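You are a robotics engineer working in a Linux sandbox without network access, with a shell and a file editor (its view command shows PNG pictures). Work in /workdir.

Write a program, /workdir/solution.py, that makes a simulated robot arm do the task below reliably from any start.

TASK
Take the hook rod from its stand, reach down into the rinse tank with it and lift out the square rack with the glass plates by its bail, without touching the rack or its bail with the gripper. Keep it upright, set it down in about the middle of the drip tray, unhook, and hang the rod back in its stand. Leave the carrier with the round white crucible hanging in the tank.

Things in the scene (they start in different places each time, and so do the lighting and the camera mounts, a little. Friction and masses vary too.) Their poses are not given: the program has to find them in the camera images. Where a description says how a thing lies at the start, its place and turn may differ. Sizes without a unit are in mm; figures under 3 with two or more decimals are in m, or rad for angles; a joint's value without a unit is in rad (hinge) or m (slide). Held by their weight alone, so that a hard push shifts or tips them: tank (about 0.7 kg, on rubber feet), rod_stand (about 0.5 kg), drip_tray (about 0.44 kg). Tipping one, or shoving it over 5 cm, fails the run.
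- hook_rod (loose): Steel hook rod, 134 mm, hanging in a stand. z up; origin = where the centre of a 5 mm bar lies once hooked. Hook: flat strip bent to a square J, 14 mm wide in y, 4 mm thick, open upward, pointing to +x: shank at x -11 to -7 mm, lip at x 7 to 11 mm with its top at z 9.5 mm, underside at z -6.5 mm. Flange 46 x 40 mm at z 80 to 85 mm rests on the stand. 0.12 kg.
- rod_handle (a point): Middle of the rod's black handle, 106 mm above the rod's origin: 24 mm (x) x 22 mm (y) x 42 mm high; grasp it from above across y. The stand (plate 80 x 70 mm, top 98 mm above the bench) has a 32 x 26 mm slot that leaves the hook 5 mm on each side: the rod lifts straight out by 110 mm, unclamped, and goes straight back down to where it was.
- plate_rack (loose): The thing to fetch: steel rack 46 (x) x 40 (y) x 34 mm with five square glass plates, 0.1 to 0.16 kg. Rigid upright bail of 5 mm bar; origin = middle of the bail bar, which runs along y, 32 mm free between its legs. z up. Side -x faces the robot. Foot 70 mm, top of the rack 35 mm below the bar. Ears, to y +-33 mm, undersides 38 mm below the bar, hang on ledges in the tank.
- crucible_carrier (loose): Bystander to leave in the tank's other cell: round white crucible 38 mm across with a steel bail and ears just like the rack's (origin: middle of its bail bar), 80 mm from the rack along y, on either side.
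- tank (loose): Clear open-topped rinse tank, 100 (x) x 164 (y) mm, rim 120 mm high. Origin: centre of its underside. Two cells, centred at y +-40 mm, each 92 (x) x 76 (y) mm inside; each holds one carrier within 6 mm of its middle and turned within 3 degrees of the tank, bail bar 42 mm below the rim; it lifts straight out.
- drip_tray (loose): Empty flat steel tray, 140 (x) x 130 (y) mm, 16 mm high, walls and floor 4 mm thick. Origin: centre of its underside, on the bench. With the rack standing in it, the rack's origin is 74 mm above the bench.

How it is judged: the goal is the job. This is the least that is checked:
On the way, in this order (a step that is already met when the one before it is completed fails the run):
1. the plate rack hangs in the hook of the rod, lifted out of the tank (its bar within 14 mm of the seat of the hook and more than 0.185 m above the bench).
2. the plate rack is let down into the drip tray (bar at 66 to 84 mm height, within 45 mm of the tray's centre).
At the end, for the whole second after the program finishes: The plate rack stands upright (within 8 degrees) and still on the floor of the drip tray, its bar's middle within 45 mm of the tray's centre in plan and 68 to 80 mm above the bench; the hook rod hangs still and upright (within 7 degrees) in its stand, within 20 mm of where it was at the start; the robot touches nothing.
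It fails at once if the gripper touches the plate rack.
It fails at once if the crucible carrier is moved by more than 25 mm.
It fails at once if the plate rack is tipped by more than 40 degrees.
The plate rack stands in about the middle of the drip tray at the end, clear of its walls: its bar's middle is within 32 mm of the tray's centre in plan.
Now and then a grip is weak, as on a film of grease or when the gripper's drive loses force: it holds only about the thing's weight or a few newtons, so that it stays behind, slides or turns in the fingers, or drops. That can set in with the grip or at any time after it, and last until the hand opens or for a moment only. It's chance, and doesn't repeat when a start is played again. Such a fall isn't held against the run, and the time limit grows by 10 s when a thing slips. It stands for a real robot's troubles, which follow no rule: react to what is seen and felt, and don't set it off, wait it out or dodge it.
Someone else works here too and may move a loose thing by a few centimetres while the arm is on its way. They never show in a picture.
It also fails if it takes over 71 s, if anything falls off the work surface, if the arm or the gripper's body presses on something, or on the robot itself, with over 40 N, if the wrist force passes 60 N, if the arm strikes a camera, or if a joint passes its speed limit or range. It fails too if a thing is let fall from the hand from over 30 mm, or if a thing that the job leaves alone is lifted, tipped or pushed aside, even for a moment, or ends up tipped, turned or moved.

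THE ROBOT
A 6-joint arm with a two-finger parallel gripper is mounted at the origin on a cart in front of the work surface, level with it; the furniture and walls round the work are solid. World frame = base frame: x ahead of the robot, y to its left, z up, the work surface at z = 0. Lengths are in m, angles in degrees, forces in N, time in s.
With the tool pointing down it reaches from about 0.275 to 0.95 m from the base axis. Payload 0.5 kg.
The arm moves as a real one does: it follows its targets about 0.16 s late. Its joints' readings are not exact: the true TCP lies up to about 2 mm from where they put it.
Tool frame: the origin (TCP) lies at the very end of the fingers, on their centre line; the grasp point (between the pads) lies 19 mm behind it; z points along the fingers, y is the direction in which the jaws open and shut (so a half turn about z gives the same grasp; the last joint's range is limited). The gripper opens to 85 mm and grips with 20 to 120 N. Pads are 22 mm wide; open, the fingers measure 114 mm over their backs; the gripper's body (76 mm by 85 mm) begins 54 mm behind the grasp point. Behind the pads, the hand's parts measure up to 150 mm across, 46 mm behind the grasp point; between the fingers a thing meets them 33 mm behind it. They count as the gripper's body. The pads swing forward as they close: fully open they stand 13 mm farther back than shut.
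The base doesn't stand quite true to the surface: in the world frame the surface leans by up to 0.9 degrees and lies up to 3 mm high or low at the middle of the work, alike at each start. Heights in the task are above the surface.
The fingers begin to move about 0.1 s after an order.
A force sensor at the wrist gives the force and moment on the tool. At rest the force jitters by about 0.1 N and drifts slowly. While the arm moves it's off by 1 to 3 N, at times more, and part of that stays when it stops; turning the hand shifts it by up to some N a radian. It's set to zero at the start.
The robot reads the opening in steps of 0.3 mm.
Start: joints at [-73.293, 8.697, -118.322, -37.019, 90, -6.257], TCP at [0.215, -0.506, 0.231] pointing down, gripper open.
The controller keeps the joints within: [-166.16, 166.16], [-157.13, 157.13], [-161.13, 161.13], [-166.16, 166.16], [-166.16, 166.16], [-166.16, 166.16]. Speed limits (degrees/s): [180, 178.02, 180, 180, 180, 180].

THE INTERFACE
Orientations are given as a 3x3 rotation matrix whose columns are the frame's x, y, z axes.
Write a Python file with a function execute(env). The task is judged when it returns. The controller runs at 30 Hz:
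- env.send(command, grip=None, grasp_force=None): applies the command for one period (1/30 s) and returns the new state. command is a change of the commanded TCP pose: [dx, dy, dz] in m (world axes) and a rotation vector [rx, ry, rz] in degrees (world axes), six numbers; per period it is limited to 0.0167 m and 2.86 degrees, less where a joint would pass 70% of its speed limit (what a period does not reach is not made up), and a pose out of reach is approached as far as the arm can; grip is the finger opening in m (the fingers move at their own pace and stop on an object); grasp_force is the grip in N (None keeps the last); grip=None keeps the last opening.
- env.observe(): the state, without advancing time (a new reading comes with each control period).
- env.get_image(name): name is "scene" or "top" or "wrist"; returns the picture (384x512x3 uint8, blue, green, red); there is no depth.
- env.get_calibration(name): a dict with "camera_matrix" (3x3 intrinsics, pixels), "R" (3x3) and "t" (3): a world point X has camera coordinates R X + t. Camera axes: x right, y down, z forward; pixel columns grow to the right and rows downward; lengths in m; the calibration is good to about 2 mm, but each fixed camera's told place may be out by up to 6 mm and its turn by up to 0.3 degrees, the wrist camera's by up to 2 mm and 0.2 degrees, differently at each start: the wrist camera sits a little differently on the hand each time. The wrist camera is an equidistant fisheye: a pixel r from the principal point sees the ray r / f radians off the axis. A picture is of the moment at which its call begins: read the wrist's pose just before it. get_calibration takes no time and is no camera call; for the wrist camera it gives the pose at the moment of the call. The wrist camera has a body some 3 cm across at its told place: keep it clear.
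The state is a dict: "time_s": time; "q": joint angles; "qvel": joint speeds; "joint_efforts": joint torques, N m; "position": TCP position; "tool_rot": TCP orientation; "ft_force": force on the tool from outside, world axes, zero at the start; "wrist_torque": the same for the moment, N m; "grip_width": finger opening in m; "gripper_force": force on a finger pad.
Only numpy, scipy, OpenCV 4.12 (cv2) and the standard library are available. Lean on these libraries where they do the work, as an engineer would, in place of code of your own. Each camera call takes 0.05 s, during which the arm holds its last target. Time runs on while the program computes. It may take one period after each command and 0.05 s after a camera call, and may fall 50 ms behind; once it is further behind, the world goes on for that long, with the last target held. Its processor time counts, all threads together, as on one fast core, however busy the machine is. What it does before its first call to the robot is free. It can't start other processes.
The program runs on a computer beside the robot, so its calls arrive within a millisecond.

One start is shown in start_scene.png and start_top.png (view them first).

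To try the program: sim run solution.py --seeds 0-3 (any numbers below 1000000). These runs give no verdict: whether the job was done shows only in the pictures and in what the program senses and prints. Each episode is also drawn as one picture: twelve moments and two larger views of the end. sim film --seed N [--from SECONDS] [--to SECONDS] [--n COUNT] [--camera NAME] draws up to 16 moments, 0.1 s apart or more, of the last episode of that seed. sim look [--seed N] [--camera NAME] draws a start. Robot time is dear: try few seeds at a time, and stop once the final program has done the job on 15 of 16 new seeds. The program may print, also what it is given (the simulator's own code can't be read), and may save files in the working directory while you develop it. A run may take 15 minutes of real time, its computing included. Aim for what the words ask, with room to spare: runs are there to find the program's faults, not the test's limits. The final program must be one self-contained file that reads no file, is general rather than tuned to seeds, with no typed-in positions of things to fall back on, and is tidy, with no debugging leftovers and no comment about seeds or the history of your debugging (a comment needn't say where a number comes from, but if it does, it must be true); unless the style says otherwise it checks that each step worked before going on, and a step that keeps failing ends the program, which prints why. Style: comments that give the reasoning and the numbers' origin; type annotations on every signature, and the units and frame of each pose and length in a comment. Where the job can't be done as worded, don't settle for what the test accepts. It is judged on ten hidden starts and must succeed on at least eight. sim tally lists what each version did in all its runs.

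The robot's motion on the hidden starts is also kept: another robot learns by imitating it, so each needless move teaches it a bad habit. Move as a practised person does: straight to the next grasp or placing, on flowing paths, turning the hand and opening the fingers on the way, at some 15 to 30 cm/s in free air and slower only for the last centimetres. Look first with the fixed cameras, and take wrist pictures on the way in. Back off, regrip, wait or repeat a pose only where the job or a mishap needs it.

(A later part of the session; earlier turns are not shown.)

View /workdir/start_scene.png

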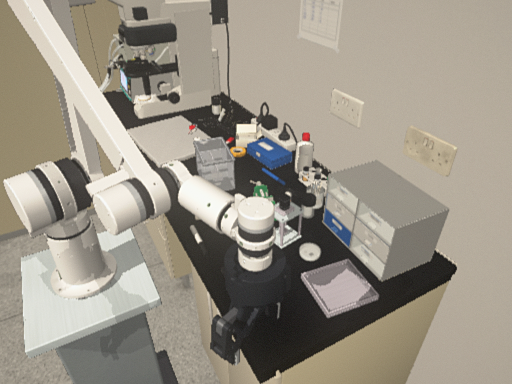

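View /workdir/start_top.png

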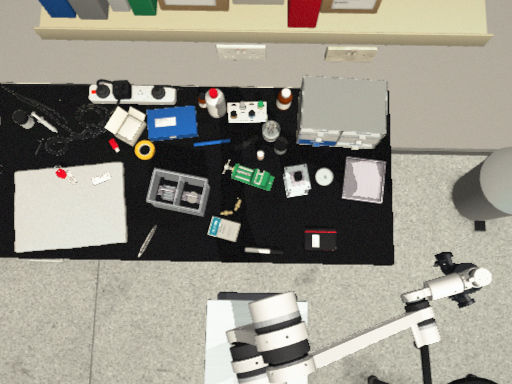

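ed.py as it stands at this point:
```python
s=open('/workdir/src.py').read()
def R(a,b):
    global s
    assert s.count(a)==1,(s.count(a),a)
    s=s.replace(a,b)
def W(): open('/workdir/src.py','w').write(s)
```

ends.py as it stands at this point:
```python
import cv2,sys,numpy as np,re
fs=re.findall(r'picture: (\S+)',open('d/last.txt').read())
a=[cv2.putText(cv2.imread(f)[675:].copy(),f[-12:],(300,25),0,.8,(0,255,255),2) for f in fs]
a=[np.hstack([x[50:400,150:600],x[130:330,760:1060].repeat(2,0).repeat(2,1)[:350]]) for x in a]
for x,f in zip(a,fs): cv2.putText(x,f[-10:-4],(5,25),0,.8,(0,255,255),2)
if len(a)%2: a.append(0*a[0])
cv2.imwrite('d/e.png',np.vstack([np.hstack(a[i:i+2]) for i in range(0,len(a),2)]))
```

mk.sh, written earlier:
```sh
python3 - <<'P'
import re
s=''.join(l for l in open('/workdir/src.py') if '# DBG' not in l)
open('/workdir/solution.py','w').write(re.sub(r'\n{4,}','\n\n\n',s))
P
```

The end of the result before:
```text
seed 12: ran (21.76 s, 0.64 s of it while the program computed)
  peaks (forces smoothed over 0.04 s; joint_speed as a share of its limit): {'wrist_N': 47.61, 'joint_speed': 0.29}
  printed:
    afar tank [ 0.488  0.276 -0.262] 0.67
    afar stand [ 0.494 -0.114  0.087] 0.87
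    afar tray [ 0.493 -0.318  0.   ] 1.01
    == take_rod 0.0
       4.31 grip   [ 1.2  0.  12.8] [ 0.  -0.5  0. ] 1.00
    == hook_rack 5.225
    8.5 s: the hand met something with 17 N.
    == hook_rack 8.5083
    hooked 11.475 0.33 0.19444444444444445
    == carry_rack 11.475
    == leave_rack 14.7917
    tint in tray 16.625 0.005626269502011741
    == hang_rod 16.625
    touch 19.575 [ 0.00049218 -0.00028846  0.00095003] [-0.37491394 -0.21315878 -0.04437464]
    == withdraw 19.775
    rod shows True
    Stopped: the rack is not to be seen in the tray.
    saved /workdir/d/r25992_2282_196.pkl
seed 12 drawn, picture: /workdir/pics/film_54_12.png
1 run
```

```bash
cd /workdir; python3 - <<'E'
from ed import *
R('''            left = refine(self.view, EARS, Estimate(bar, spread(2 * MM, 1 * MM, 2 * DEG)), bar)
            print("hooked", self.arm.now, round(weight, 2), left.support)  # DBG
''','''            print("hooked", self.arm.now, round(weight, 2))  # DBG
''')
R("if weight < 0.8 and left.support > 0.6:","if weight < 0.8 and self.look_at_tank(self.view):")
R('''        self.stop_on_slip = True
        self.dock(self.tank, behind_bail, self.look_at_tank, RIM + CLEAR, RIM + CRUISE, easing, 3 * MM)''','''        def speed(left: float) -> float:    # m/s, with left (m) to go: slow from the bar's height on
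            return easing(left - UNDER)

        self.stop_on_slip = True
        self.dock(self.tank, behind_bail, self.look_at_tank, RIM + CLEAR, RIM + CRUISE, speed, 3 * MM)''')
R("0.005 or less without","0.006 or less without")
W()
E
sh mk.sh; tail -9 dev2.py > t.txt; cat src.py devtail.py t.txt > dev2.py; sim run dev2.py --seeds 12 | grep -vE 'stand  |tank  |rod   |votes|cell'
```

```text
seed 12: ran (29.16 s, 0.64 s of it while the program computed)
  peaks (forces smoothed over 0.04 s; joint_speed as a share of its limit): {'wrist_N': 22.83, 'joint_speed': 0.29}
  printed:
    afar tank [ 0.488  0.276 -0.262] 0.67
    afar stand [ 0.494 -0.114  0.087] 0.87
    afar tray [ 0.493 -0.318  0.   ] 1.01
    == take_rod 0.0
       4.31 grip   [ 1.2  0.  12.8] [ 0.  -0.5  0. ] 1.00
    == hook_rack 5.225
    8.6 s: the hand met something with 16 N.
    == hook_rack 8.6083
    hooked 11.975 0.29
    15.1 s: the rack stayed in the tank.
    == hook_rack 15.1417
    hooked 18.9083 1.35
    == carry_rack 18.9083
    == leave_rack 22.1917
    tint in tray 24.025 0.017840991790406324
    == hang_rod 24.025
    touch 26.975 [ 0.00048948 -0.00020537  0.00077562] [ 0.06105344 -0.12719864 -0.05438545]
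    == withdraw 27.175
    rod shows True
    Done: the rack stands in the tray and the rod hangs in its stand.
    saved /workdir/d/r26079_2321_196.pkl
seed 12 drawn, picture: /workdir/pics/film_55_12.png
1 run
```

```bash
cd /workdir; grep -nE 'DBG|log\(|seed' solution.py; sim run solution.py --seeds 100-107 > d/last.txt; grep -v drawn d/last.txt; python3 ends.py
```

View /workdir/d/e.png

```text
seed 100: ran (21.1 s, 0.58 s of it while the program computed)
  peaks (forces smoothed over 0.04 s; joint_speed as a share of its limit): {'wrist_N': 3.77, 'joint_speed': 0.21}
  printed:
    Done: the rack stands in the tray and the rod hangs in its stand.
seed 101: ran (20.62 s, 0.65 s of it while the program computed)
  peaks (forces smoothed over 0.04 s; joint_speed as a share of its limit): {'wrist_N': 7.22, 'joint_speed': 0.25}
  printed:
    Done: the rack stands in the tray and the rod hangs in its stand.
seed 102: ran (20.22 s, 0.68 s of it while the program computed)
  peaks (forces smoothed over 0.04 s; joint_speed as a share of its limit): {'wrist_N': 4.26, 'joint_speed': 0.26}; upsets: ['drip_tray was moved 26 mm at 3.1 s']
  printed:
    Done: the rack stands in the tray and the rod hangs in its stand.
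seed 103: ran (21.13 s, 0.65 s of it while the program computed)
  peaks (forces smoothed over 0.04 s; joint_speed as a share of its limit): {'wrist_N': 7.12, 'joint_speed': 0.22}; upsets: ['drip_tray was moved 18 mm at 2.1 s']
  printed:
    Done: the rack stands in the tray and the rod hangs in its stand.
seed 104: ran (21.33 s, 0.58 s of it while the program computed)
  peaks (forces smoothed over 0.04 s; joint_speed as a share of its limit): {'wrist_N': 5.32, 'joint_speed': 0.21}
  printed:
    Done: the rack stands in the tray and the rod hangs in its stand.
seed 105: ran (20.67 s, 0.62 s of it while the program computed)
  peaks (forces smoothed over 0.04 s; joint_speed as a share of its limit): {'wrist_N': 4.53, 'joint_speed': 0.29}; upsets: ['drip_tray was moved 29 mm at 3.3 s']
  printed:
    Done: the rack stands in the tray and the rod hangs in its stand.
seed 106: ran (20.97 s, 0.5 s of it while the program computed)
  peaks (forces smoothed over 0.04 s; joint_speed as a share of its limit): {'wrist_N': 4.38, 'joint_speed': 0.29}
  printed:
    Done: the rack stands in the tray and the rod hangs in its stand.
seed 107: ran (20.31 s, 0.59 s of it while the program computed)
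  peaks (forces smoothed over 0.04 s; joint_speed as a share of its limit): {'wrist_N': 4.75, 'joint_speed': 0.21}
  printed:
    Done: the rack stands in the tray and the rod hangs in its stand.
8 run
```

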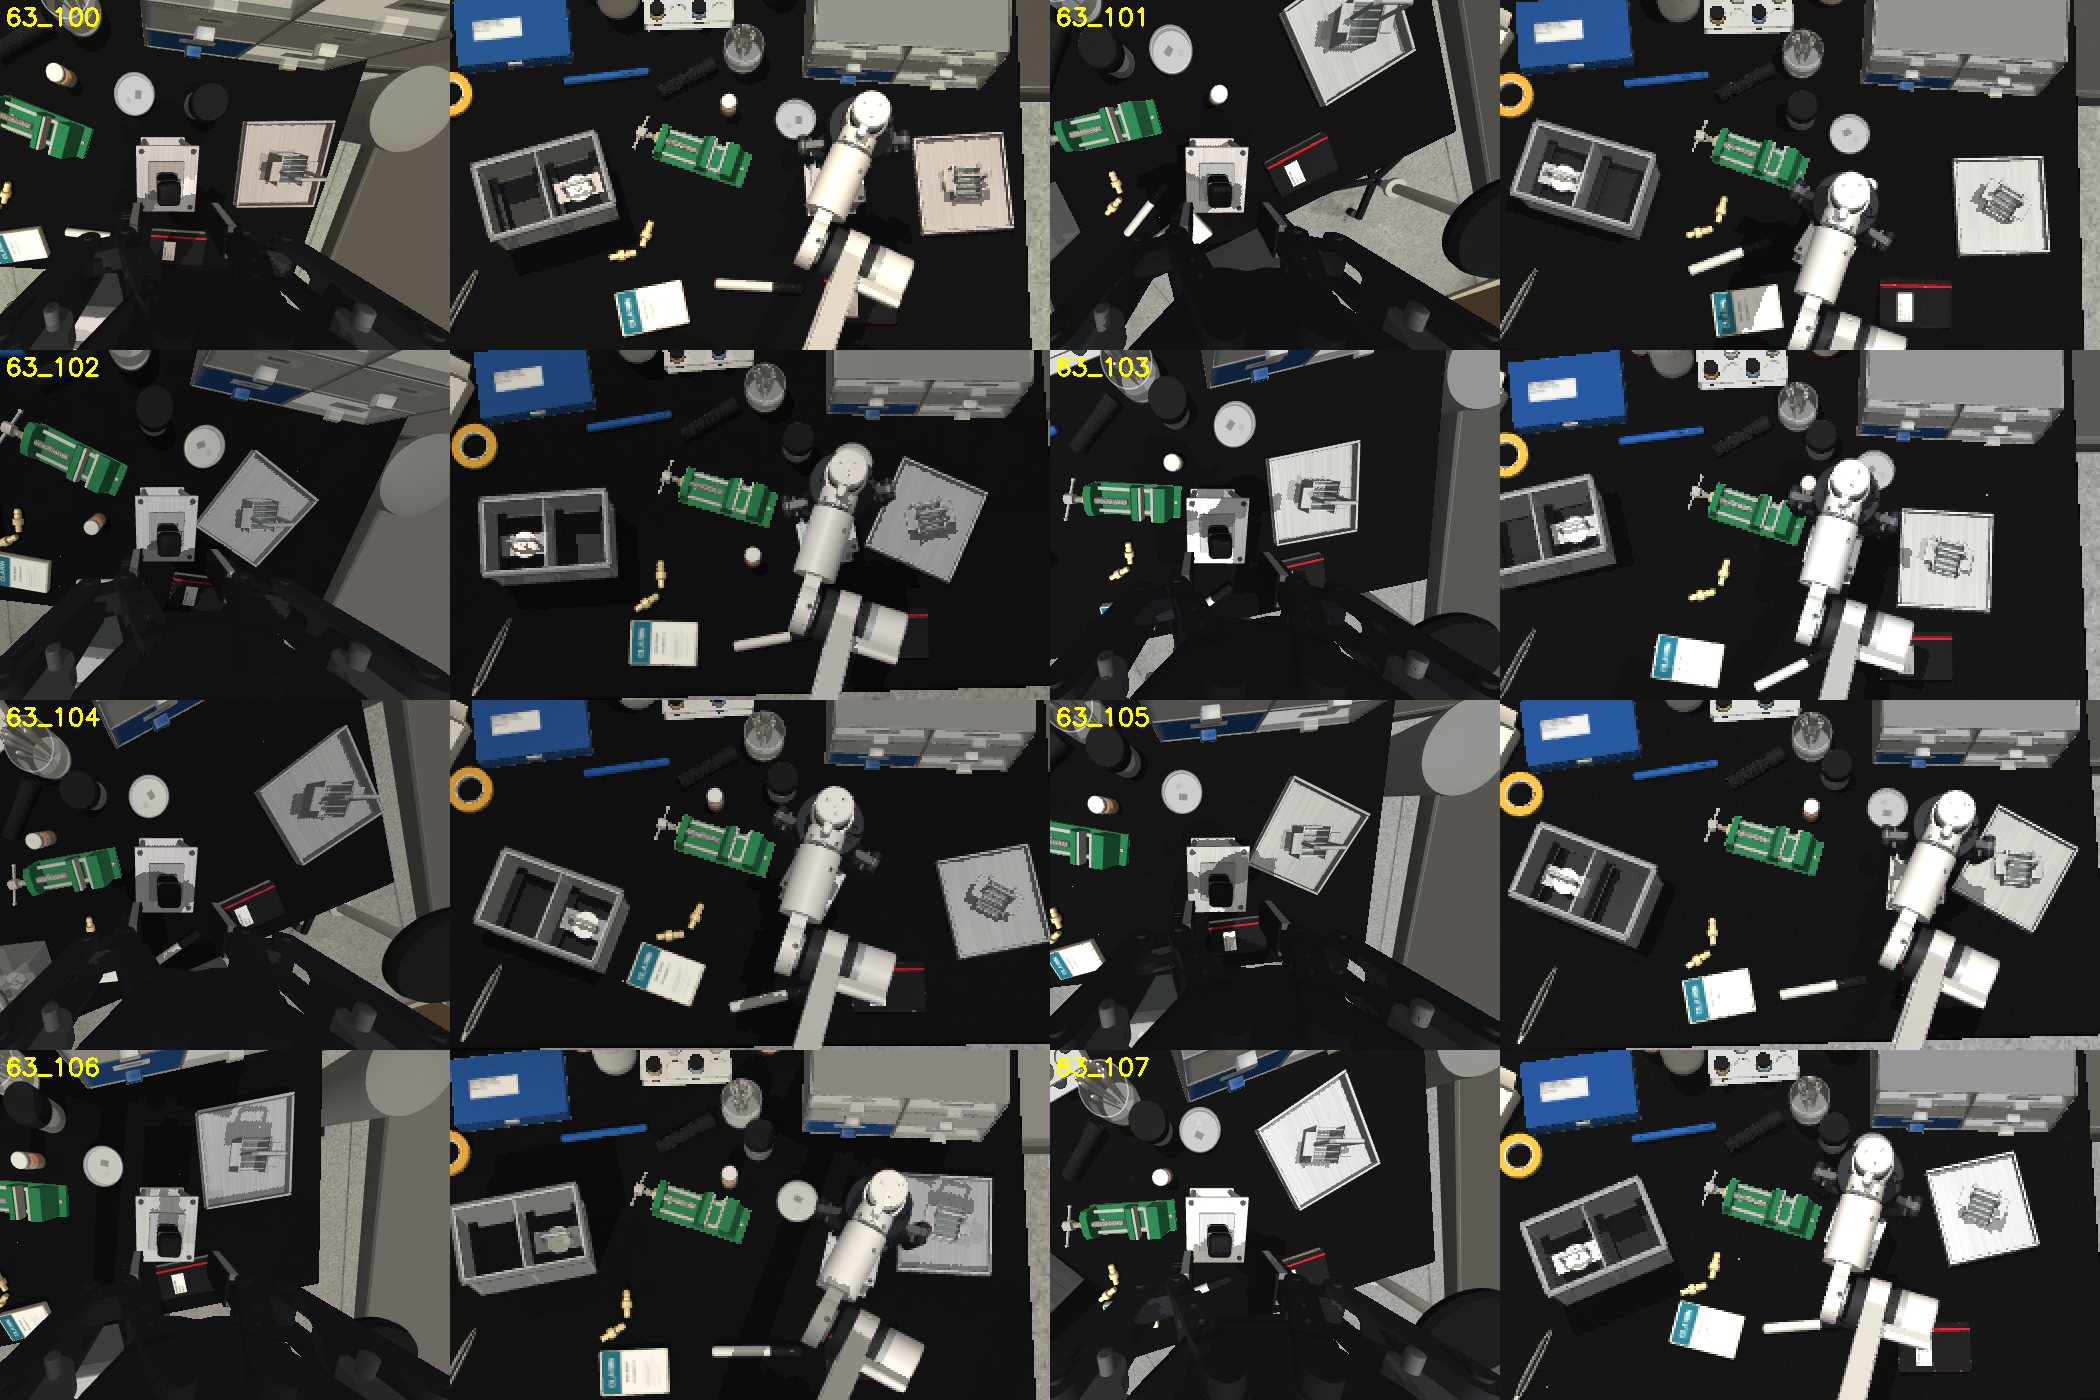

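```bash
cd /workdir; sim run solution.py --seeds 108-115 > d/last.txt; grep -v drawn d/last.txt; python3 ends.py; sim tally | tail -30
```

View /workdir/d/e.png

```text
seed 108: ran (21.08 s, 0.6 s of it while the program computed)
  peaks (forces smoothed over 0.04 s; joint_speed as a share of its limit): {'wrist_N': 7.24, 'joint_speed': 0.26}; upsets: ['drip_tray was moved 27 mm at 13.1 s']
  printed:
    Done: the rack stands in the tray and the rod hangs in its stand.
seed 109: ran (21.5 s, 0.6 s of it while the program computed)
  peaks (forces smoothed over 0.04 s; joint_speed as a share of its limit): {'wrist_N': 6.14, 'joint_speed': 0.22}
  printed:
    Done: the rack stands in the tray and the rod hangs in its stand.
seed 110: ran (21.64 s, 0.59 s of it while the program computed)
  peaks (forces smoothed over 0.04 s; joint_speed as a share of its limit): {'wrist_N': 3.87, 'joint_speed': 0.23}
  printed:
    Done: the rack stands in the tray and the rod hangs in its stand.
seed 111: ran (21.51 s, 0.59 s of it while the program computed)
  peaks (forces smoothed over 0.04 s; joint_speed as a share of its limit): {'wrist_N': 3.34, 'joint_speed': 0.37}
  printed:
    Done: the rack stands in the tray and the rod hangs in its stand.
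seed 112: ran (20.5 s, 0.57 s of it while the program computed)
  peaks (forces smoothed over 0.04 s; joint_speed as a share of its limit): {'wrist_N': 7.23, 'joint_speed': 0.34}
  printed:
    Done: the rack stands in the tray and the rod hangs in its stand.
seed 113: ran (20.6 s, 0.57 s of it while the program computed)
  peaks (forces smoothed over 0.04 s; joint_speed as a share of its limit): {'wrist_N': 3.59, 'joint_speed': 0.21}
  printed:
    Done: the rack stands in the tray and the rod hangs in its stand.
seed 114: ran (21.16 s, 0.57 s of it while the program computed)
  peaks (forces smoothed over 0.04 s; joint_speed as a share of its limit): {'wrist_N': 6.4, 'joint_speed': 0.2}
  printed:
    Done: the rack stands in the tray and the rod hangs in its stand.
seed 115: ran (21.19 s, 0.61 s of it while the program computed)
  peaks (forces smoothed over 0.04 s; joint_speed as a share of its limit): {'wrist_N': 3.82, 'joint_speed': 0.21}
  printed:
    Done: the rack stands in the tray and the rod hangs in its stand.
8 run
versions 1-1: 8 runs
version 2, ex1.py: 1 runs, on seeds 0; peak wrist force 1 N, highest fall 0 mm, largest shift of a thing to be left alone 0 mm
version 3, ex2.py: 1 runs, on seeds 0; peak wrist force 6 N, highest fall 2 mm, largest shift of a thing to be left alone 131 mm
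version 4, dev.py: 1 runs, on seeds 1; peak wrist force 11 N, highest fall 1 mm, largest shift of a thing to be left alone 2 mm
version 5, dev.py: 6 runs, on seeds 2-7; peak wrist force 6 N, highest fall 2 mm, largest shift of a thing to be left alone 2 mm
version 6, dev.py: 1 runs, on seeds 1; peak wrist force 36 N, highest fall 1 mm, largest shift of a thing to be left alone 2 mm
version 7, dev.py: 4 runs, on seeds 1-4; peak wrist force 7 N, highest fall 102 mm, largest shift of a thing to be left alone 311 mm
version 8, dev.py: 8 runs, on seeds 10-17; peak wrist force 8 N, highest fall 2 mm, largest shift of a thing to be left alone 2 mm
version 9, grab.py: 20 runs, on seeds 20-39; peak wrist force 0 N, highest fall 0 mm, largest shift of a thing to be left alone 0 mm
version 10, dev.py: 3 runs, on seeds 5-6,11; peak wrist force 7 N, highest fall 32 mm, largest shift of a thing to be left alone 5 mm
version 11, dev2.py: 1 runs, on seeds 12; peak wrist force 48 N, highest fall 0 mm, largest shift of a thing to be left alone 3 mm
version 12, dev2.py: 1 runs, on seeds 12; peak wrist force 23 N, highest fall 2 mm, largest shift of a thing to be left alone 2 mm
version 13, solution.py as it stands: 16 runs, on seeds 100-115; peak wrist force 7 N, highest fall 2 mm, largest shift of a thing to be left alone 3 mm
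```

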